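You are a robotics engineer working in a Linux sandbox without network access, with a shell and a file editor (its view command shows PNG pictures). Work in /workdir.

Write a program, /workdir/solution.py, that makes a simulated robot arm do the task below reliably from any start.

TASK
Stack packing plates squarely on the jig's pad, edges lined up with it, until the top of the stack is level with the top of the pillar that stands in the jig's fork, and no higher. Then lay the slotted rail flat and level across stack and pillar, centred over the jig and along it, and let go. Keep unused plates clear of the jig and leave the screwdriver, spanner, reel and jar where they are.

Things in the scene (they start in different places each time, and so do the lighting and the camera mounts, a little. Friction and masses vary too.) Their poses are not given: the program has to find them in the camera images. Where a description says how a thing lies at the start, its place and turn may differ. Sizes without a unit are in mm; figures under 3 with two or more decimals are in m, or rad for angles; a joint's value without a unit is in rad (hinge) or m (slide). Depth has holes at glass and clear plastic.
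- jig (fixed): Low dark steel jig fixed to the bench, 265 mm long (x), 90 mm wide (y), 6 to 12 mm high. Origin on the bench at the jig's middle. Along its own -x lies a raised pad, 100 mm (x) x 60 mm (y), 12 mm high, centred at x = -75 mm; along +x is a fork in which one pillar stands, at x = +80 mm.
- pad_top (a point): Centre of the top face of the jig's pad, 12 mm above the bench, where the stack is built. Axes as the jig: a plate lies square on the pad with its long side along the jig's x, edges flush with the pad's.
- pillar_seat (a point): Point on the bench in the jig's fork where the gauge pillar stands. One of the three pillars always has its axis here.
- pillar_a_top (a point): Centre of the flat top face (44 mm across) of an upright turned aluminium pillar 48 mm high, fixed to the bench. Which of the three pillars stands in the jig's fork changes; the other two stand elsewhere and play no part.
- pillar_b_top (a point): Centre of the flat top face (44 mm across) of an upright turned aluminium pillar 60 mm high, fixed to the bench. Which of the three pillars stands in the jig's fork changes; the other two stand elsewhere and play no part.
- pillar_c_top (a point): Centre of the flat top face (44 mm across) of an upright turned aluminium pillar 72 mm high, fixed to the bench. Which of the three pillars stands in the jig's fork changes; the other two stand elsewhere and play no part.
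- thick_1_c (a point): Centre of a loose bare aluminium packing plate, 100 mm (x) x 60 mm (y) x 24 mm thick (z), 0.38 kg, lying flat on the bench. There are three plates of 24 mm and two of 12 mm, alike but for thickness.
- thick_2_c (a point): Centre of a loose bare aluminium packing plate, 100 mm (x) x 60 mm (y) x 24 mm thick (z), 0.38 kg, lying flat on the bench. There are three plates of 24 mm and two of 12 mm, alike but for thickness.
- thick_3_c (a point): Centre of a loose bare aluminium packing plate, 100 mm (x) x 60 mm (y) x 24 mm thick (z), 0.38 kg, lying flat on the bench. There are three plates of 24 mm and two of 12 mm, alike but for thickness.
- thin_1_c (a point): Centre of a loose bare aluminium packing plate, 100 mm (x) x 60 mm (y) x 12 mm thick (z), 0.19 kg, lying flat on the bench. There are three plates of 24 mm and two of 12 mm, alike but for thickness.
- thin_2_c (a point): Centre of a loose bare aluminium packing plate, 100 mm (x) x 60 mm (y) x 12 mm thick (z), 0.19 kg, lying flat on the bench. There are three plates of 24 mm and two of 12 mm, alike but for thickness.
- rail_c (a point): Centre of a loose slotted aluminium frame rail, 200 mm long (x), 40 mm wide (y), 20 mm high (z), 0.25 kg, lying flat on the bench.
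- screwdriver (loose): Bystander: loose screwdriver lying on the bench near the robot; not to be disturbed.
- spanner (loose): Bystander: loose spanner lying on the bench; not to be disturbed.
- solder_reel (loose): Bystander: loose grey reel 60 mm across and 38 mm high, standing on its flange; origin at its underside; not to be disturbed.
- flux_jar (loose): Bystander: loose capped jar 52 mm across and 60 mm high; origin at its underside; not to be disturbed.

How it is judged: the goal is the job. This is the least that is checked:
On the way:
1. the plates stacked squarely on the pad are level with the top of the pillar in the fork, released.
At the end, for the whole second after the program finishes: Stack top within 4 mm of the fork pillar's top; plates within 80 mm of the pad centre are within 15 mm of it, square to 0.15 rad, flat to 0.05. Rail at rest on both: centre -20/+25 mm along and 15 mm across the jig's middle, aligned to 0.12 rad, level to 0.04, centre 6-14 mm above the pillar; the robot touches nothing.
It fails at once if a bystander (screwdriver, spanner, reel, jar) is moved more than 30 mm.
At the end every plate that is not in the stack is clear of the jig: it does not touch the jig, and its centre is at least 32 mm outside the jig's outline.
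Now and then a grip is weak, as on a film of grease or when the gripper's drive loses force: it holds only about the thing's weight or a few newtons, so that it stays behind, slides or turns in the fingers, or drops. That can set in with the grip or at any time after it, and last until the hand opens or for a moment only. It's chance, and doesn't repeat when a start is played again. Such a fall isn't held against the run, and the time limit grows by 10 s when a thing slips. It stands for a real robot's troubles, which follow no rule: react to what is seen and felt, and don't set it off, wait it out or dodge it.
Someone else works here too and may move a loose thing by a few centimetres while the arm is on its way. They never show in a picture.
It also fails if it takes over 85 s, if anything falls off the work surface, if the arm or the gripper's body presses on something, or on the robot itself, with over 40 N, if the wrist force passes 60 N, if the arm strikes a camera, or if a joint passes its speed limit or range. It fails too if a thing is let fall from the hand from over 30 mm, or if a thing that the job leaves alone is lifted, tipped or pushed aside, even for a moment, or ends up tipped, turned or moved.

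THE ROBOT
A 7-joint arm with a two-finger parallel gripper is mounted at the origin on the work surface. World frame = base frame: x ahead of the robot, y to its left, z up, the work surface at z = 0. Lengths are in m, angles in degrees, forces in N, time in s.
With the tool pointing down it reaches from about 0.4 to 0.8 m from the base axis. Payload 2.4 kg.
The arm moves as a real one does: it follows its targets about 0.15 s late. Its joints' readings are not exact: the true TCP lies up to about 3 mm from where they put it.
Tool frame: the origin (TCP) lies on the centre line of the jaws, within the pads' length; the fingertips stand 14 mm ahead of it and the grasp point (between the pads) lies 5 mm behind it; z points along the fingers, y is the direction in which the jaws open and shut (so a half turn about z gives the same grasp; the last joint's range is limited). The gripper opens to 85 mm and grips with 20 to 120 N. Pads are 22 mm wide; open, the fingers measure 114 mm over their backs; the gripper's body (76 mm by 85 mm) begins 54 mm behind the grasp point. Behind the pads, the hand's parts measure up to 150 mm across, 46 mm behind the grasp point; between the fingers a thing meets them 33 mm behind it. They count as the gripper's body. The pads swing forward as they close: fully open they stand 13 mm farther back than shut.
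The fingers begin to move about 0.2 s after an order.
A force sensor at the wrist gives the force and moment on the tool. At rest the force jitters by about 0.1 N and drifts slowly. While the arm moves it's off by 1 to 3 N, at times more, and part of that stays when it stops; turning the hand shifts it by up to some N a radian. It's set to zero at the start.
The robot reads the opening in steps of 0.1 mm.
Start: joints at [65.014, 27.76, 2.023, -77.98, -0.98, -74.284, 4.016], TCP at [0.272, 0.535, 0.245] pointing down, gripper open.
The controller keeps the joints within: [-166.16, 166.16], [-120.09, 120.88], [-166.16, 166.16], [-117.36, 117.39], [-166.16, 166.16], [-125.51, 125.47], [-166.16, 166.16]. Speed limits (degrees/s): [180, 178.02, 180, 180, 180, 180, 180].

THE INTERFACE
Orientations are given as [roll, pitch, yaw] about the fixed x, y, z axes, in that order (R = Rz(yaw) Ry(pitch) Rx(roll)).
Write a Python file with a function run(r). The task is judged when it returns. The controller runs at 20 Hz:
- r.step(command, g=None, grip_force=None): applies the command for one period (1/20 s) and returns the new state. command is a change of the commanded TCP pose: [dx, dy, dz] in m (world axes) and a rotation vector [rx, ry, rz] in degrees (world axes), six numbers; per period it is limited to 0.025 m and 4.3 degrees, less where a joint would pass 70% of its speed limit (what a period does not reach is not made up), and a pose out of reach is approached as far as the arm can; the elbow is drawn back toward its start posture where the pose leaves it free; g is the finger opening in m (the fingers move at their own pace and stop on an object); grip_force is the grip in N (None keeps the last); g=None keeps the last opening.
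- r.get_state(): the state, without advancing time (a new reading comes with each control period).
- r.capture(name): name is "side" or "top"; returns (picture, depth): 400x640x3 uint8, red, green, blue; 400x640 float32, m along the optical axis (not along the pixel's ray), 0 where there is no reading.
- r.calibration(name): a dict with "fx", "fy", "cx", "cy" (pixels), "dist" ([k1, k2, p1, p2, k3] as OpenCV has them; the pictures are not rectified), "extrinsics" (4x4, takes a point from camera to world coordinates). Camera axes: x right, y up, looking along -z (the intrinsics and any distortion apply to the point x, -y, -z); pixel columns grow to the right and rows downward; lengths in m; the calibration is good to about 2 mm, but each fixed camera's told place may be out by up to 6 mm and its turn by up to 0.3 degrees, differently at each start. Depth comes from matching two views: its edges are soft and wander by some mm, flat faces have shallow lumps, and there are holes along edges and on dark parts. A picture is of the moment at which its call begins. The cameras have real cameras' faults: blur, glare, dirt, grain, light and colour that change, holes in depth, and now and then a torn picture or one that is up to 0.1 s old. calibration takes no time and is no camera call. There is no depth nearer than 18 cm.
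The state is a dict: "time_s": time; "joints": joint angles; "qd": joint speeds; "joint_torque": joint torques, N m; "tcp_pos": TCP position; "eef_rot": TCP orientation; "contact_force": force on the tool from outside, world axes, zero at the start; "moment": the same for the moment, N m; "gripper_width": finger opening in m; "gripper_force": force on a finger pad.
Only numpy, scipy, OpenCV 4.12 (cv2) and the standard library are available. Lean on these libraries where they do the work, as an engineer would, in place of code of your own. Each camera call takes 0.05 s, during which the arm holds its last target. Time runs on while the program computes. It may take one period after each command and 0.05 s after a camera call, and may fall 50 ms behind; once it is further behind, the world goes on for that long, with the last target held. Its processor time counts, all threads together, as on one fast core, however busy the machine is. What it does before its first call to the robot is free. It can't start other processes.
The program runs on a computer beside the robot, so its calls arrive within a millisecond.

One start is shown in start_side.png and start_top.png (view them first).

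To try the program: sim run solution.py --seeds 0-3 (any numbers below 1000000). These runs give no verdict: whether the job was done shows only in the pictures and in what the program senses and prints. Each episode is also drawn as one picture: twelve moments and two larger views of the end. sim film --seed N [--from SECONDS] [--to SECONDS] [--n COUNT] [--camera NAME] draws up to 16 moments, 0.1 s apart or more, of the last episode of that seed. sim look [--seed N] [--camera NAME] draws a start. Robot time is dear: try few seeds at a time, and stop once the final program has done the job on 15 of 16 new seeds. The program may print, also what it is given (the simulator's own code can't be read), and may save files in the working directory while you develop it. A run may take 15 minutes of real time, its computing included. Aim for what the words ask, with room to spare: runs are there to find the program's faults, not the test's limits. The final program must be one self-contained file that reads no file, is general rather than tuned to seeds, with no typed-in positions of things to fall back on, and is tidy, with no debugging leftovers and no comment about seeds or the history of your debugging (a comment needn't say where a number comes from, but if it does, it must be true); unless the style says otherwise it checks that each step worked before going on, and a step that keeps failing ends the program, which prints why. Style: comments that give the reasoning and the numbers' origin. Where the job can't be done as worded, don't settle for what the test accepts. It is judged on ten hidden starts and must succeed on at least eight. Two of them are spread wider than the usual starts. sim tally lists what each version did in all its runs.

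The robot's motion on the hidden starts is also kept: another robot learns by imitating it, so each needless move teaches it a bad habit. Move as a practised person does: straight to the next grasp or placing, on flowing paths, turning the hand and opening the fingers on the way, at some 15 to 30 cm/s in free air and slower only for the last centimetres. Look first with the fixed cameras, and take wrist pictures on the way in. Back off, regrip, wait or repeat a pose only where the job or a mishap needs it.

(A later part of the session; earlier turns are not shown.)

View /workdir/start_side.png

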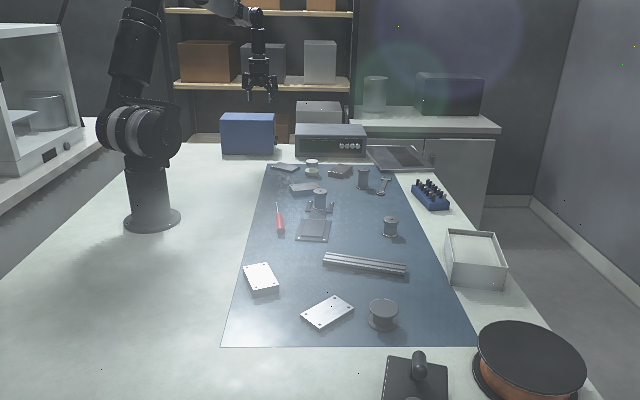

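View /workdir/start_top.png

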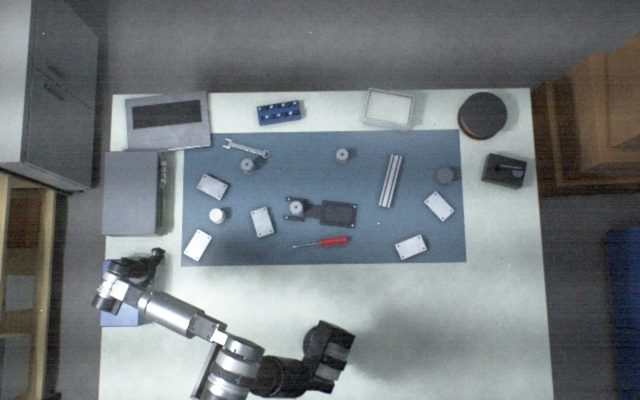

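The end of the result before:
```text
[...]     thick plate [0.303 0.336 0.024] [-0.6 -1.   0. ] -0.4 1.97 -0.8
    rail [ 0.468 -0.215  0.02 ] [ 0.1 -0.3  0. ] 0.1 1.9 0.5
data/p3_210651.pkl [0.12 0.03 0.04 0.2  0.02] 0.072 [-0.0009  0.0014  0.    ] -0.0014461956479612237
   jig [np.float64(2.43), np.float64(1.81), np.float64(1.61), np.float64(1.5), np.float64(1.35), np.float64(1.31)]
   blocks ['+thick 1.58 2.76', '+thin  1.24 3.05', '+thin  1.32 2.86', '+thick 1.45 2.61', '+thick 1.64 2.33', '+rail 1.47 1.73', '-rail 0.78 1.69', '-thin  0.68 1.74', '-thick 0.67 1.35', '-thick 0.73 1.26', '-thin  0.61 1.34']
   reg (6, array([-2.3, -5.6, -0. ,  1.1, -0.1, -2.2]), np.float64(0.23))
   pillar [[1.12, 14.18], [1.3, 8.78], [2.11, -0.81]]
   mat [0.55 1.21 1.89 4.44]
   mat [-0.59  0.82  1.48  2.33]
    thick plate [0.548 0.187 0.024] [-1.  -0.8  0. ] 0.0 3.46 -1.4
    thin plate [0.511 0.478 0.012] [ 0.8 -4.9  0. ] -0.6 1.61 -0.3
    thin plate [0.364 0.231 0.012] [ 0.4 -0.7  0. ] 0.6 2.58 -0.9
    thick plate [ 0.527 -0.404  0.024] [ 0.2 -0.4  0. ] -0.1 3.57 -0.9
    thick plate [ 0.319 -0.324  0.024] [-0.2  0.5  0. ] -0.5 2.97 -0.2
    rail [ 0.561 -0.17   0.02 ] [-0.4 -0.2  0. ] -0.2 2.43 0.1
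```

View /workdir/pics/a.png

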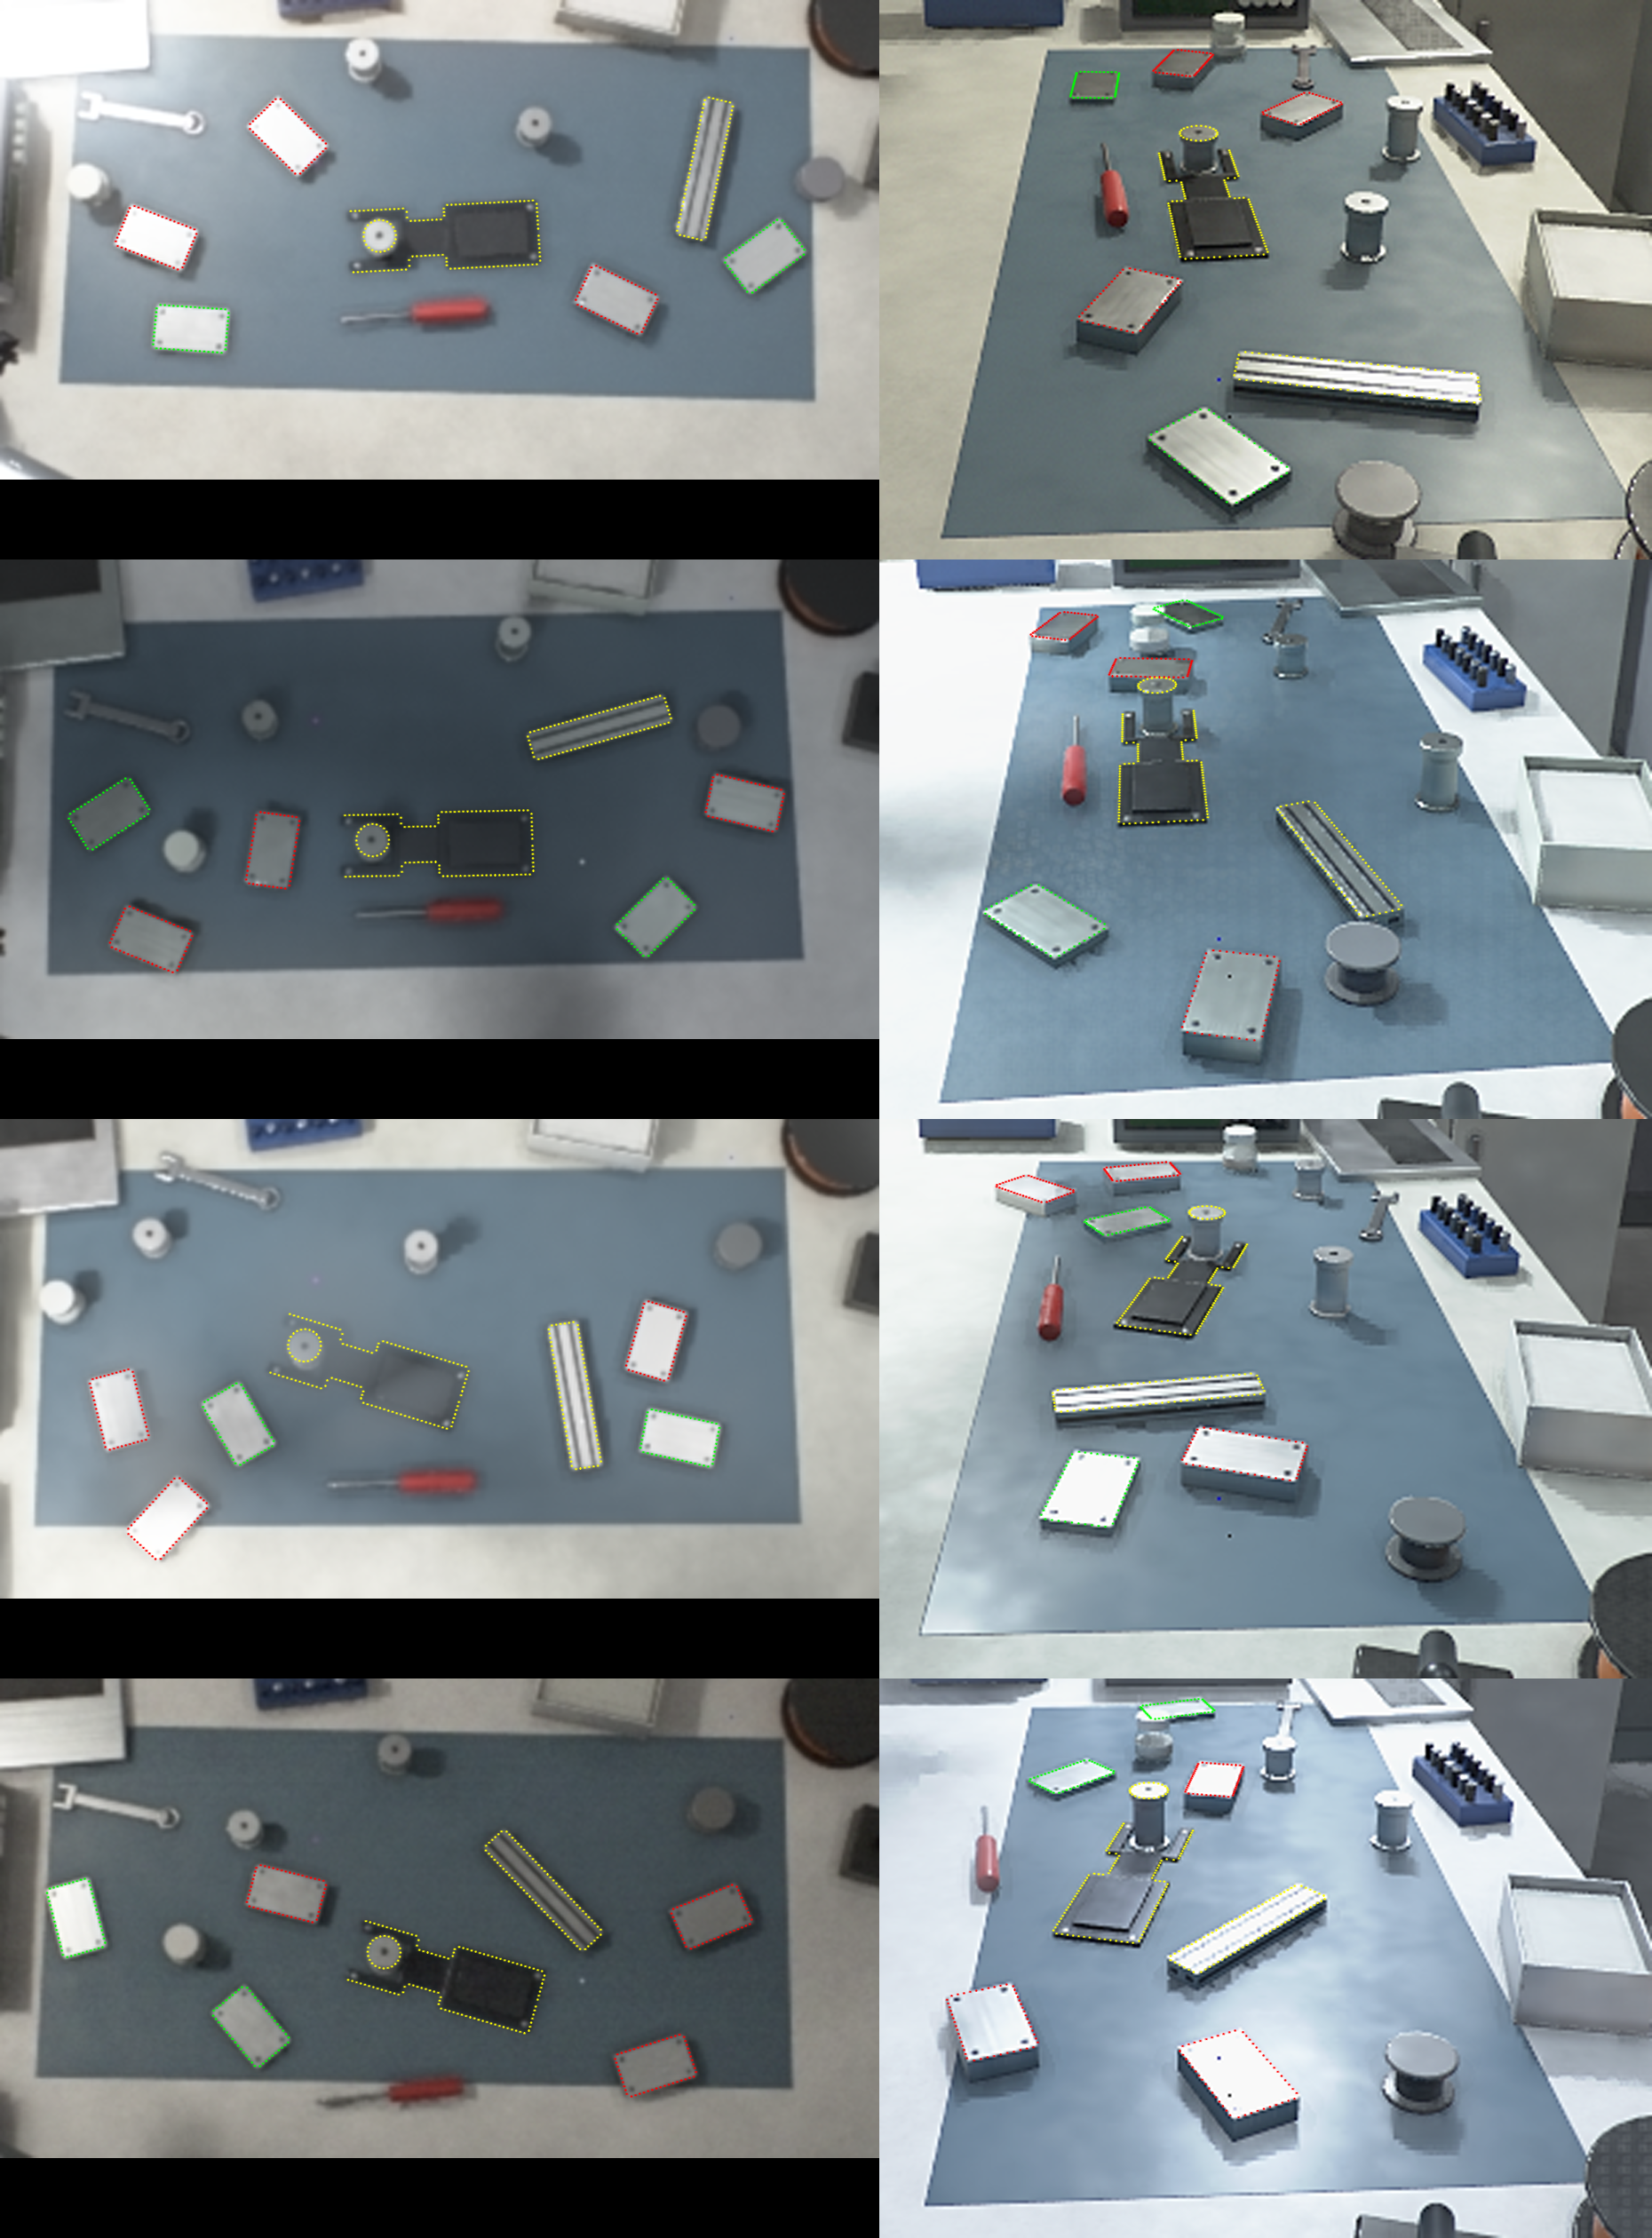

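```bash
cd /workdir; cat > rec.py <<'E'
import pickle, numpy as np
class Rec:
    def __init__(s,r): s.r=r; s.log=[]; s.shots=[]; s.cal={}
    def step(s,c,g=None,grip_force=None):
        st=s.r.step(c,g=g,grip_force=grip_force); s.log.append((np.array(c),g,st)); return st
    def get_state(s): return s.r.get_state()
    def calibration(s,n): s.cal[n]=s.r.calibration(n); return s.cal[n]
    def capture(s,n):
        st=s.r.get_state(); o=s.r.capture(n); s.shots.append((n,st,o)); return o
    def save(s):
        k='%06d'%int(abs(s.cal['top']['extrinsics'][0][3])*1e6); print('key',k)
        pickle.dump(dict(log=s.log,shots=s.shots,cal=s.cal),open('data/r%s.pkl'%k,'wb'))
E
cat see.py rec.py > exp1.py; cat >> exp1.py <<'E'
def run(r):
    r=Rec(r)
    try: go(r)
    finally: r.save()
def go(r):
    cams=[Camera(n,r.calibration(n)) for n in('top','side')]
    views=[View(c,[r.capture(c.name) for _ in range(3)]) for c in cams]
    for v in views: v.camera.level(v.depth); v.update()
    H=height_map(views[0]); jig=find_jig(views,H); bl=find_blocks(views,jig); reconcile(views,bl); jig,_=fit_edges(views,jig,(.003,.003,.01))
    s=r.get_state(); print(s['time_s']); cur=np.r_[s['tcp_pos'],np.radians(s['eef_rot'][2])]
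    def mv(p,yaw,T,g=None):
        a=cur.copy(); b=np.r_[p,yaw]; n=int(T*20)
        for i in range(1,n+1):
            t=i/n; q=a+(b-a)*(3*t*t-2*t**3); d=q-cur; cur[:]=q
            r.step([*d[:3],0,0,np.degrees(d[3])],g=g)
    def wait(T,g=None,f=None):
        for _ in range(int(T*20)): s=r.step([0]*6,g=g,grip_force=f)
        print('t %.2f'%s['time_s'],((s['tcp_pos']-cur[:3])*1e3).round(2),s['eef_rot'].round(2),round(np.degrees(cur[3]),2),s['contact_force'].round(2),s['moment'].round(3),s['gripper_width'],round(s['gripper_force'],1),s['joints'].round())
        return s
    def touch(v,F,zmin):
        f0=r.get_state()['contact_force'][2]
        while cur[2]>zmin:
            cur[2]-=v/20; s=r.step([0,0,-v/20,0,0,0])
            if s['contact_force'][2]-f0>F: break
        print('touch',s['tcp_pos'][2],cur[2])
    def look(): r.capture('top'); r.capture('side')
    b=min([b for b in bl if b.size==THICK],key=lambda b:np.linalg.norm(b.pos-cur[:3])); y=cur[3]+wrap(b.yaw-cur[3])
    mv([*b.pos[:2],.07],y,1.5); wait(.6); look(); mv([*b.pos[:2],.02],y,.6); wait(.3); look()
    touch(.01,6,-.004); wait(.5); mv([*b.pos[:2],.014],y,.3); wait(.4); wait(1,0.0,50); look()
    mv([*b.pos[:2],.12],y,.8); wait(.6); look()
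    p=jig.world([PAD_X,0,0]); y=y+wrap(jig.yaw-y)
    mv([*p[:2],.12],y,2); wait(.6); mv([*p[:2],.036],y,.8); wait(.4); look(); touch(.01,10,.015); wait(.5); look(); wait(1,.085); look()
    mv([*p[:2],.12],y,.8); mv([.45,-.3,.12],y,1.5); wait(.5); look()
E
sim run exp1.py --seeds 4; ls pics data
```

```text
seed 4: ran (20.79 s, 0.39 s of it while the program computed)
  peaks (forces smoothed over 0.04 s; joint_speed as a share of its limit): {'wrist_N': 27.72, 'joint_speed': 0.32}
  printed:
    0.6917
    t 2.79 [0.2  0.83 0.02] [-1.7999e+02  2.0000e-02  4.0570e+01] 40.53 [-0.31  1.02  0.14] [0.03  0.024 0.004] 0.085396 0.0 [ 39.  36.  -5. -94.   4. -51.  -9.]
    t 3.79 [0.25 0.25 0.3 ] [1.7999e+02 2.0000e-02 4.0530e+01] 40.53 [ 0.05  1.02 -0.01] [ 0.032 -0.009  0.01 ] 0.085396 0.0 [ 38.  40.  -4. -96.   3. -45.  -8.]
    touch 0.000409636138372557 -0.0015000000000000104
    t 6.54 [0.23 0.3  1.83] [1.7998e+02 6.0000e-02 4.0540e+01] 40.53 [-8.11 -1.69 25.98] [-0.501  1.411 -0.043] 0.085396 13.0 [ 36.  41.  -2. -96.   2. -43.  -7.]
    t 7.24 [-0.13  0.07 -0.13] [-1.800e+02  5.000e-02  4.053e+01] 40.53 [0.03 0.7  0.  ] [0.003 0.014 0.002] 0.085396 0.0 [ 36.  40.  -2. -96.   2. -44.  -7.]
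    t 8.24 [0.53 0.61 0.72] [ 1.800e+02 -2.000e-02  4.053e+01] 40.53 [-0.78  1.19  4.23] [ 0.179  0.273 -0.011] 0.058904 57.9 [ 36.  40.  -2. -96.   2. -44.  -7.]
    t 9.74 [ 0.18 -0.18 -0.09] [1.7997e+02 6.0000e-02 4.0500e+01] 40.53 [-0.05  0.48 -3.54] [ 0.024  0.004 -0.012] 0.058904 57.0 [ 36.  31.  -2. -93.   1. -56.  -6.]
    t 12.44 [0.33 0.62 0.37] [1.7999e+02 1.0000e-02 7.4600e+01] 74.53 [ 0.49  0.09 -3.61] [-0.023 -0.017  0.012] 0.058904 57.0 [ -9.  32.   0. -91.  -0. -57. -83.]
    t 13.64 [0.47 0.26 0.81] [179.95   0.    74.52] 74.53 [ 0.41  0.07 -3.57] [-0.008 -0.004 -0.013] 0.058904 57.0 [ -8.  39.   0. -94.  -0. -47. -83.]
    touch 0.026742475164115025 0.024499999999999994
    t 15.39 [0.2  0.29 2.21] [1.7999e+02 3.0000e-02 7.4530e+01] 74.53 [-1.79  1.52 14.91] [ 0.506  0.895 -0.028] 0.058904 59.2 [ -8.  39.  -0. -94.   0. -46. -83.]
    t 16.49 [0.29 0.27 0.33] [179.97   0.    74.52] 74.53 [ 0.18 -0.31  0.17] [0.008 0.006 0.003] 0.084952 0.0 [ -8.  40.  -0. -94.   0. -46. -83.]
    t 19.39 [0.16 0.72 0.4 ] [ 1.7999e+02 -4.0000e-02  7.4520e+01] 74.53 [ 0.41 -0.08  0.07] [ 0.007 -0.012  0.008] 0.084952 0.0 [ -28.   29.   -3.  -96.    2.  -55. -106.]
    key 200278
seed 4 drawn, picture: /workdir/pics/film_5_4.png
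1 run
data:
p0_223681.pkl
p1_199222.pkl
p2_216728.pkl
p3_210651.pkl
r200278.pkl

pics:
a.png
b.png
film_5_4.png
s0.png
s1.png
s2.png
s3.png
t0.png
t1.png
t2.png
t3.png
```

```bash
cd /workdir; cat > a1.py <<'E'
import pickle,numpy as np,cv2
d=pickle.load(open('data/r200278.pkl','rb'));L=d['log']
c=np.cumsum([l[0][:3] for l in L],0)+d['shots'][0][1]['tcp_pos']
for i,(cm,g,s) in enumerate(L):
    t=s['time_s']
    if t<2.6 or 5.6<t<6.3 or 7.2<t<9.3 or 14.5<t<16.3: print('%.2f'%t,(c[i]*1e3).round(1),((s['tcp_pos']-c[i])*1e3).round(1),s['contact_force'].round(1),s['moment'].round(2),round(s['gripper_width']*1e3,1),round(s['gripper_force']))
sh=d['shots'][6:]
rows=[np.hstack([cv2.resize(sh[i][2][0][130:330,130:450],None,fx=1.5,fy=1.5),cv2.resize(sh[i+1][2][0][100:300,180:500],None,fx=1.5,fy=1.5)]) for i in range(0,len(sh),2)]
cv2.imwrite('pics/a.png',np.hstack([np.vstack(rows[:4]),np.vstack(rows[4:8])])[...,::-1])
E
python3 a1.py
```

View /workdir/pics/a.png

View /workdir/pics/film_5_4.png

```text
0.74 [272.1 533.9 244.3] [-0.7  0.8  0.6] [0.  0.  0.1] [ 0.    0.01 -0.01] 85.4 0
0.79 [274.  531.6 242.7] [-2.6  3.1  2.2] [ 0.1  0.1 -0. ] [-0.01 -0.01 -0.  ] 85.4 0
0.84 [277.2 527.9 240. ] [-5.6  6.8  4.8] [-0.1  0.4  0.4] [ 0.01  0.03 -0.  ] 85.4 0
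0.89 [281.5 522.9 236.4] [-8.9 10.9  7.5] [0.1 1.1 0.4] [0.05 0.02 0.01] 85.4 0
0.94 [286.7 516.7 232. ] [-12.1  14.7  10. ] [-0.1  1.4  0.1] [ 0.05  0.02 -0.01] 85.4 0
0.99 [292.9 509.5 226.7] [-14.9  17.8  12.2] [-0.5  0.3 -0.1] [ 0.06  0.02 -0.01] 85.4 0
1.04 [299.9 501.3 220.8] [-17.2  20.5  14.3] [-0.3  0.8  0.3] [ 0.02  0.03 -0.  ] 85.4 0
1.09 [307.7 492.2 214.2] [-19.2  23.   16.2] [0.4 1.2 1.4] [0.02 0.03 0.01] 85.4 0
1.14 [316.1 482.4 207.1] [-21.1  25.2  18. ] [-0.4  1.2  0.4] [ 0.05  0.02 -0.01] 85.4 0
1.19 [325.1 471.9 199.6] [-22.8  27.4  19.6] [-0.5  1.  -0.1] [0.03 0.01 0.01] 85.4 0
1.24 [334.5 460.9 191.6] [-24.3  29.3  21.1] [0.5 0.2 0.5] [ 0.   -0.    0.01] 85.4 0
1.29 [344.2 449.4 183.3] [-25.7  30.9  22.3] [ 0.2  1.2 -0.4] [ 0.03  0.01 -0.  ] 85.4 0
1.34 [354.3 437.7 174.8] [-26.7  32.3  23.8] [0.8 0.4 0.4] [0.02 0.01 0.01] 85.4 0
1.39 [364.5 425.7 166.2] [-27.5  33.3  25.1] [ 0.3  1.2 -1.2] [ 0.01  0.   -0.01] 85.4 0
1.44 [374.9 413.6 157.4] [-28.  34.  26.] [ 1.4  0.7 -0.6] [0.03 0.02 0.01] 85.4 0
1.49 [385.2 401.5 148.7] [-28.3  34.4  26.4] [ 0.6  0.6 -1.9] [ 0.01  0.01 -0.  ] 85.4 0
1.54 [395.4 389.5 140.1] [-28.3  34.5  26.4] [ 0.2 -0.4 -0.8] [ 0.03  0.01 -0.01] 85.4 0
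1.59 [405.5 377.7 131.6] [-28.2  34.2  26.3] [-0.2 -0.1  0. ] [ 0.01  0.01 -0.  ] 85.4 0
1.64 [415.3 366.3 123.3] [-27.7  33.6  25.9] [-0.1 -0.1  0.3] [ 0.01 -0.01 -0.  ] 85.4 0
1.69 [424.7 355.3 115.3] [-27.   32.7  25.2] [-0.7 -0.1 -0. ] [ 0.03 -0.   -0.01] 85.4 0
1.74 [433.6 344.8 107.8] [-26.   31.5  24.4] [ 0.2  0.1 -0.8] [ 0.01 -0.01 -0.01] 85.4 0
1.79 [442.  334.9 100.7] [-24.8  30.   23.3] [ 1.   0.6 -0.5] [ 0.01 -0.    0.03] 85.4 0
1.84 [449.8 325.9  94.1] [-23.4  28.1  22. ] [1.  0.4 0.1] [ 0.   -0.01 -0.01] 85.4 0
1.89 [456.8 317.6  88.2] [-21.6  25.9  20.5] [ 1.2  0.6 -0.1] [-0.01 -0.01 -0.01] 85.4 0
1.94 [463.  310.4  82.9] [-19.7  23.4  18.8] [ 0.1 -0.4  0.5] [ 0.01 -0.01 -0.  ] 85.4 0
1.99 [468.3 304.2  78.5] [-17.4  20.6  16.8] [0.4 0.3 0.4] [ 0.   -0.02 -0.01] 85.4 0
2.04 [472.6 299.2  74.9] [-14.9  17.4  14.6] [0.2 0.2 0.2] [-0.   -0.02 -0.02] 85.4 0
2.09 [475.7 295.5  72.2] [-12.1  14.   12.1] [0.2 0.1 0.2] [-0.   -0.01 -0.01] 85.4 0
2.14 [477.7 293.2  70.6] [-9.2 10.2  9.4] [-0.1  1.5 -0.1] [ 0.   -0.01 -0.01] 85.4 0
2.19 [478.3 292.5  70. ] [-6.1  5.9  6.3] [ 0.2  0.3 -0. ] [-0.02 -0.02 -0.01] 85.4 0
2.24 [478.3 292.5  70. ] [-3.4  2.1  3.6] [ 0.1  0.4 -0.5] [-0.01 -0.02 -0.01] 85.4 0
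2.29 [478.3 292.5  70. ] [-1.6 -0.4  1.9] [ 0.   0.6 -0.2] [-0.02 -0.   -0.  ] 85.4 0
2.34 [478.3 292.5  70. ] [-0.8 -1.1  1.1] [0.  0.4 0.1] [-0. -0.  0.] 85.4 0
2.39 [478.3 292.5  70. ] [-0.7 -0.7  0.8] [-0.   0.6  0. ] [ 0.02 -0.01  0.  ] 85.4 0
2.44 [478.3 292.5  70. ] [-0.7 -0.1  0.6] [-0.2  0.7  0.1] [ 0.01  0.03 -0.01] 85.4 0
2.49 [478.3 292.5  70. ] [-0.7  0.4  0.5] [-0.1  0.8  0.2] [0.04 0.   0.  ] 85.4 0
2.54 [478.3 292.5  70. ] [-0.6  0.6  0.4] [-0.3  1.   0.1] [ 0.03  0.01 -0.01] 85.4 0
2.59 [478.3 292.5  70. ] [-0.5  0.8  0.3] [-0.3  0.9  0.2] [ 0.04  0.01 -0.02] 85.4 0
5.64 [478.3 292.5   2.5] [0.2 0.3 1.8] [0.1 1.1 0.1] [0.03 0.   0.01] 85.4 0
5.69 [478.3 292.5   2. ] [0.2 0.3 1.8] [0.1 0.8 0. ] [0.02 0.   0.  ] 85.4 0
5.74 [478.3 292.5   1.5] [0.2 0.3 1.8] [0.2 0.7 0.2] [ 0.04  0.   -0.01] 85.4 0
5.79 [478.3 292.5   1. ] [0.2 0.3 1.8] [-0.1  0.9  0.1] [ 0.01 -0.    0.  ] 85.4 0
5.84 [478.3 292.5   0.5] [0.2 0.3 1.7] [-0.1  0.9  0.1] [0.02 0.01 0.01] 85.4 0
5.89 [478.3 292.5  -0. ] [0.2 0.3 1.8] [-0.1  0.7 -0.1] [ 0.03  0.01 -0.  ] 85.4 0
5.94 [478.3 292.5  -0.5] [0.2 0.3 1.8] [-0.2  0.8  0.1] [0.01 0.   0.01] 85.4 0
5.99 [478.3 292.5  -1. ] [0.2 0.3 1.8] [-0.1  0.7  0.1] [ 0.04  0.01 -0.01] 85.4 0
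6.04 [478.3 292.5  -1.5] [0.2 0.3 1.9] [-2.6  0.6  8.8] [-0.24  0.31 -0.03] 85.4 4
6.09 [478.3 292.5  -1.5] [0.2 0.3 1.9] [-3.9  0.1 14.7] [-0.26  0.61 -0.05] 85.4 7
6.14 [478.3 292.5  -1.5] [0.2 0.3 1.9] [-4.6 -0.3 15.3] [-0.31  0.74 -0.05] 85.4 8
6.19 [478.3 292.5  -1.5] [0.2 0.3 1.9] [-5.6 -0.7 16.9] [-0.37  0.88 -0.05] 85.4 8
6.24 [478.3 292.5  -1.5] [0.2 0.3 1.9] [-6.3 -1.1 18.5] [-0.45  1.04 -0.02] 85.4 9
6.29 [478.3 292.5  -1.5] [0.2 0.3 1.9] [-7.2 -1.5 20. ] [-0.51  1.18 -0.03] 85.4 10
7.24 [478.3 292.5  14. ] [-0.1  0.1 -0.1] [0.  0.7 0. ] [0.   0.01 0.  ] 85.4 0
7.29 [478.3 292.5  14. ] [-0.1  0.1 -0.1] [0.1 0.6 0. ] [ 0.03 -0.   -0.01] 85.4 0
7.34 [478.3 292.5  14. ] [-0.1  0.1 -0.1] [0.1 0.8 0. ] [ 0.03 -0.   -0.  ] 85.4 0
7.39 [478.3 292.5  14. ] [-0.   0.1 -0. ] [ 0.1  0.7 -0.1] [ 0.04 -0.01  0.01] 85.4 0
7.44 [478.3 292.5  14. ] [0.1 0.2 0.1] [-0.   0.7 -0.2] [ 0.03 -0.01 -0.02] 85.4 0
7.49 [478.3 292.5  14. ] [0.1 0.2 0.2] [-0.   0.7 -0.1] [0.02 0.   0.01] 79.9 0
7.54 [478.3 292.5  14. ] [0.2 0.2 0.2] [ 0.   0.7 -0.1] [ 0.01  0.01 -0.02] 73.3 0
7.59 [478.3 292.5  14. ] [0.2 0.3 0.3] [-0.2  0.6 -0.2] [ 0.03 -0.01 -0.  ] 66.3 0
7.64 [478.3 292.5  14. ] [0.2 0.3 0.5] [-7.4  1.1 50.9] [ 0.34  1.14 -0.01] 59.2 40
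7.69 [478.3 292.5  14. ] [0.5 0.5 0.9] [-0.5  0.1 -2. ] [-0.06  0.08 -0.01] 58.9 57
7.74 [478.3 292.5  14. ] [0.4 0.6 0.8] [ 0.2  0.7 -3.6] [ 0.02 -0.01  0.01] 58.9 57
7.79 [478.3 292.5  14. ] [0.4 0.6 0.8] [ 0.5  1.1 -4. ] [ 0.05 -0.03 -0.01] 58.9 57
7.84 [478.3 292.5  14. ] [0.4 0.6 0.8] [ 0.2  0.9 -3.9] [ 0.03 -0.   -0.  ] 58.9 57
7.89 [478.3 292.5  14. ] [0.5 0.6 0.8] [ 0.3  0.9 -3.8] [ 0.04  0.   -0.01] 58.9 57
7.94 [478.3 292.5  14. ] [0.5 0.6 0.8] [-0.1  0.9 -2.9] [0.03 0.06 0.01] 58.9 57
7.99 [478.3 292.5  14. ] [0.5 0.6 0.8] [-0.2  0.9 -2.5] [ 0.04  0.1  -0.01] 58.9 57
8.04 [478.3 292.5  14. ] [0.5 0.6 0.8] [-0.3  0.9 -2.1] [0.06 0.12 0.01] 58.9 57
8.09 [478.3 292.5  14. ] [0.5 0.6 0.8] [-0.2  1.1 -1.1] [0.1  0.11 0.01] 58.9 57
8.14 [478.3 292.5  14. ] [0.5 0.6 0.7] [-0.3  1.1  1.3] [ 0.14  0.16 -0.01] 58.9 58
8.19 [478.3 292.5  14. ] [0.5 0.6 0.7] [-0.5  1.3  2.5] [ 0.17  0.19 -0.01] 58.9 58
8.24 [478.3 292.5  14. ] [0.5 0.6 0.7] [-0.8  1.2  4.2] [ 0.18  0.27 -0.01] 58.9 58
8.39 [478.3 292.5  15.2] [ 0.5  0.6 -0.5] [-0.5  1.6  4.5] [ 0.23  0.22 -0.02] 58.9 58
8.44 [478.3 292.5  18.5] [ 0.5  0.6 -3.8] [ 0.7  1.8 -1.1] [ 0.16 -0.04 -0.01] 58.9 57
8.49 [478.3 292.5  23.8] [ 0.3  0.4 -8.8] [ 0.3  1.4 -4.5] [ 0.05 -0.04  0.01] 58.9 57
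8.54 [478.3 292.5  30.6] [ -0.4  -0.1 -14.1] [-0.3  1.  -4.8] [ 0.03 -0.01  0.  ] 58.9 57
8.59 [478.3 292.5  38.6] [ -1.3  -0.7 -18.9] [-0.3  0.3 -5.1] [ 0.01  0.01 -0.  ] 58.9 57
8.64 [478.3 292.5  47.5] [ -1.9  -1.1 -22.7] [-0.1  0.  -5. ] [-0.03  0.05  0.  ] 58.9 57
8.69 [478.3 292.5  57.1] [ -1.9  -0.9 -25.3] [ 0.2  0.6 -4.8] [ 0.01  0.02 -0.  ] 58.9 57
8.74 [478.3 292.5  67. ] [ -1.3  -0.4 -26.7] [-0.1  0.9 -4.5] [ 0.03  0.02 -0.01] 58.9 57
8.79 [478.3 292.5  76.9] [ -0.7   0.1 -27.2] [ 0.3  1.2 -3.7] [ 0.04 -0.01 -0.01] 58.9 57
8.84 [478.3 292.5  86.5] [ -0.4   0.3 -27.2] [-0.1  1.4 -4. ] [0.01 0.   0.02] 58.9 57
8.89 [478.3 292.5  95.4] [ -0.3   0.4 -26.4] [ 0.4  1.4 -3.4] [ 0.01  0.01 -0.01] 58.9 57
8.94 [478.3 292.5 103.4] [ -0.1   0.4 -24.8] [ 0.8  1.1 -4. ] [ 0.01  0.   -0.01] 58.9 57
8.99 [478.3 292.5 110.2] [  0.    0.3 -22.3] [ 0.1  1.  -3.7] [ 0.02  0.   -0.01] 58.9 57
9.04 [478.3 292.5 115.4] [  0.2   0.4 -18.8] [-0.5  0.6 -2.6] [-0.01  0.02 -0.  ] 58.9 57
9.09 [478.3 292.5 118.8] [  0.3   0.4 -14.5] [-0.   0.4 -2.3] [ 0.02  0.01 -0.02] 58.9 57
9.14 [478.3 292.5 120. ] [ 0.4  0.5 -9.3] [ 0.3  0.3 -1.9] [0.01 0.01 0.  ] 58.9 57
9.19 [478.3 292.5 120. ] [ 0.6  0.5 -4.7] [-0.5  0.9 -2.6] [ 0.01  0.01 -0.02] 58.9 57
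9.24 [478.3 292.5 120. ] [ 0.7  0.5 -1.8] [ 0.5  0.5 -2.7] [ 0.    0.01 -0.  ] 58.9 57
9.29 [478.3 292.5 120. ] [ 0.6  0.4 -0.6] [ 0.1  0.6 -3.2] [ 0.01  0.01 -0.01] 58.9 57
14.54 [ 563.  -116.8   28. ] [0.2 0.3 1.7] [ 0.3 -0.  -3.4] [-0.02 -0.    0.01] 58.9 57
14.59 [ 563.  -116.8   27.5] [0.2 0.3 1.7] [ 0.4 -0.2 -3.3] [-0.02  0.   -0.  ] 58.9 57
14.64 [ 563.  -116.8   27. ] [0.2 0.3 1.7] [ 0.5  0.1 -3.4] [-0.02  0.    0.  ] 58.9 57
14.69 [ 563.  -116.8   26.5] [0.2 0.3 1.7] [ 0.4  0.  -3.6] [-0.01 -0.01  0.01] 58.9 57
14.74 [ 563.  -116.8   26. ] [0.2 0.3 1.7] [ 0.4 -0.2 -3.6] [-0.   -0.    0.02] 58.9 57
14.79 [ 563.  -116.8   25.5] [0.2 0.3 1.7] [ 0.5 -0.2 -3.6] [-0.02 -0.   -0.01] 58.9 57
14.84 [ 563.  -116.8   25. ] [0.2 0.3 1.8] [0.2 0.4 4.1] [ 0.21  0.22 -0.  ] 58.9 58
14.89 [ 563.  -116.8   24.5] [0.2 0.3 2.3] [-0.5  1.1  8.6] [ 0.37  0.48 -0.01] 58.9 59
14.94 [ 563.  -116.8   24.5] [0.2 0.3 2.2] [-1.3  1.2 10.5] [ 0.42  0.66 -0.01] 58.9 59
14.99 [ 563.  -116.8   24.5] [0.2 0.3 2.2] [-1.4  1.7 13.6] [ 0.5   0.76 -0.03] 58.9 59
15.04 [ 563.  -116.8   24.5] [0.2 0.3 2.2] [-1.8  1.4 14.1] [ 0.49  0.86 -0.03] 58.9 59
15.09 [ 563.  -116.8   24.5] [0.2 0.3 2.2] [-2.   1.5 14.3] [ 0.51  0.88 -0.02] 58.9 59
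15.14 [ 563.  -116.8   24.5] [0.2 0.3 2.2] [-1.9  1.6 14.5] [ 0.5   0.91 -0.03] 58.9 59
15.19 [ 563.  -116.8   24.5] [0.2 0.3 2.2] [-2.   1.5 14.5] [ 0.5   0.92 -0.02] 58.9 59
15.24 [ 563.  -116.8   24.5] [0.2 0.3 2.2] [-2.   1.6 14.6] [ 0.5   0.91 -0.04] 58.9 59
15.29 [ 563.  -116.8   24.5] [0.2 0.3 2.2] [-2.   1.6 14.7] [ 0.51  0.9  -0.03] 58.9 59
15.34 [ 563.  -116.8   24.5] [0.2 0.3 2.2] [-1.9  1.5 14.9] [ 0.5   0.89 -0.03] 58.9 59
15.39 [ 563.  -116.8   24.5] [0.2 0.3 2.2] [-1.8  1.5 14.9] [ 0.51  0.89 -0.03] 58.9 59
15.54 [ 563.  -116.8   24.5] [0.2 0.3 2.2] [-1.8  1.5 15. ] [ 0.51  0.88 -0.04] 58.9 59
15.59 [ 563.  -116.8   24.5] [0.2 0.3 2.2] [-1.8  1.6 14.9] [ 0.5   0.86 -0.03] 58.9 59
15.64 [ 563.  -116.8   24.5] [0.2 0.3 2.2] [-1.7  1.7 15.1] [ 0.5   0.87 -0.03] 58.9 59
15.69 [ 563.  -116.8   24.5] [0.2 0.3 2.2] [-1.8  1.6 15.2] [ 0.49  0.84 -0.02] 58.9 59
15.74 [ 563.  -116.8   24.5] [0.8 0.2 1.7] [ 1.1 -0.6  0.8] [-0.01 -0.07  0.01] 64.7 0
15.79 [ 563.  -116.8   24.5] [0.7 0.2 1.1] [ 0.5 -0.2  0.6] [-0.03 -0.02 -0.  ] 71.6 0
15.84 [ 563.  -116.8   24.5] [0.6 0.3 0.7] [ 0.2 -0.1  0.3] [ 0.   -0.    0.01] 78.4 0
15.89 [ 563.  -116.8   24.5] [0.5 0.2 0.5] [ 0.4 -0.4  0.3] [ 0.   -0.01  0.  ] 84.2 0
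15.94 [ 563.  -116.8   24.5] [0.4 0.3 0.3] [ 0.4 -0.2  0.2] [-0.01  0.    0.  ] 85.0 0
15.99 [ 563.  -116.8   24.5] [0.4 0.4 0.3] [ 0.3 -0.1  0.1] [ 0.01 -0.02  0.  ] 85.0 0
16.04 [ 563.  -116.8   24.5] [0.4 0.4 0.3] [ 0.3 -0.1  0.2] [-0.01 -0.01  0.01] 85.0 0
16.09 [ 563.  -116.8   24.5] [0.4 0.3 0.3] [ 0.4 -0.3 -0. ] [-0.02 -0.    0.  ] 85.0 0
16.14 [ 563.  -116.8   24.5] [0.3 0.2 0.3] [ 0.2 -0.2  0.1] [-0.01  0.01 -0.01] 85.0 0
16.19 [ 563.  -116.8   24.5] [0.3 0.1 0.3] [ 0.2 -0.3  0.1] [ 0.01  0.01 -0.  ] 85.0 0
16.24 [ 563.  -116.8   24.5] [0.3 0.  0.3] [ 0.1 -0.1  0.1] [ 0.01 -0.02 -0.01] 85.0 0
16.29 [ 563.  -116.8   24.5] [0.3 0.  0.3] [ 0.  -0.3  0.1] [ 0.01 -0.01 -0.01] 85.0 0
```

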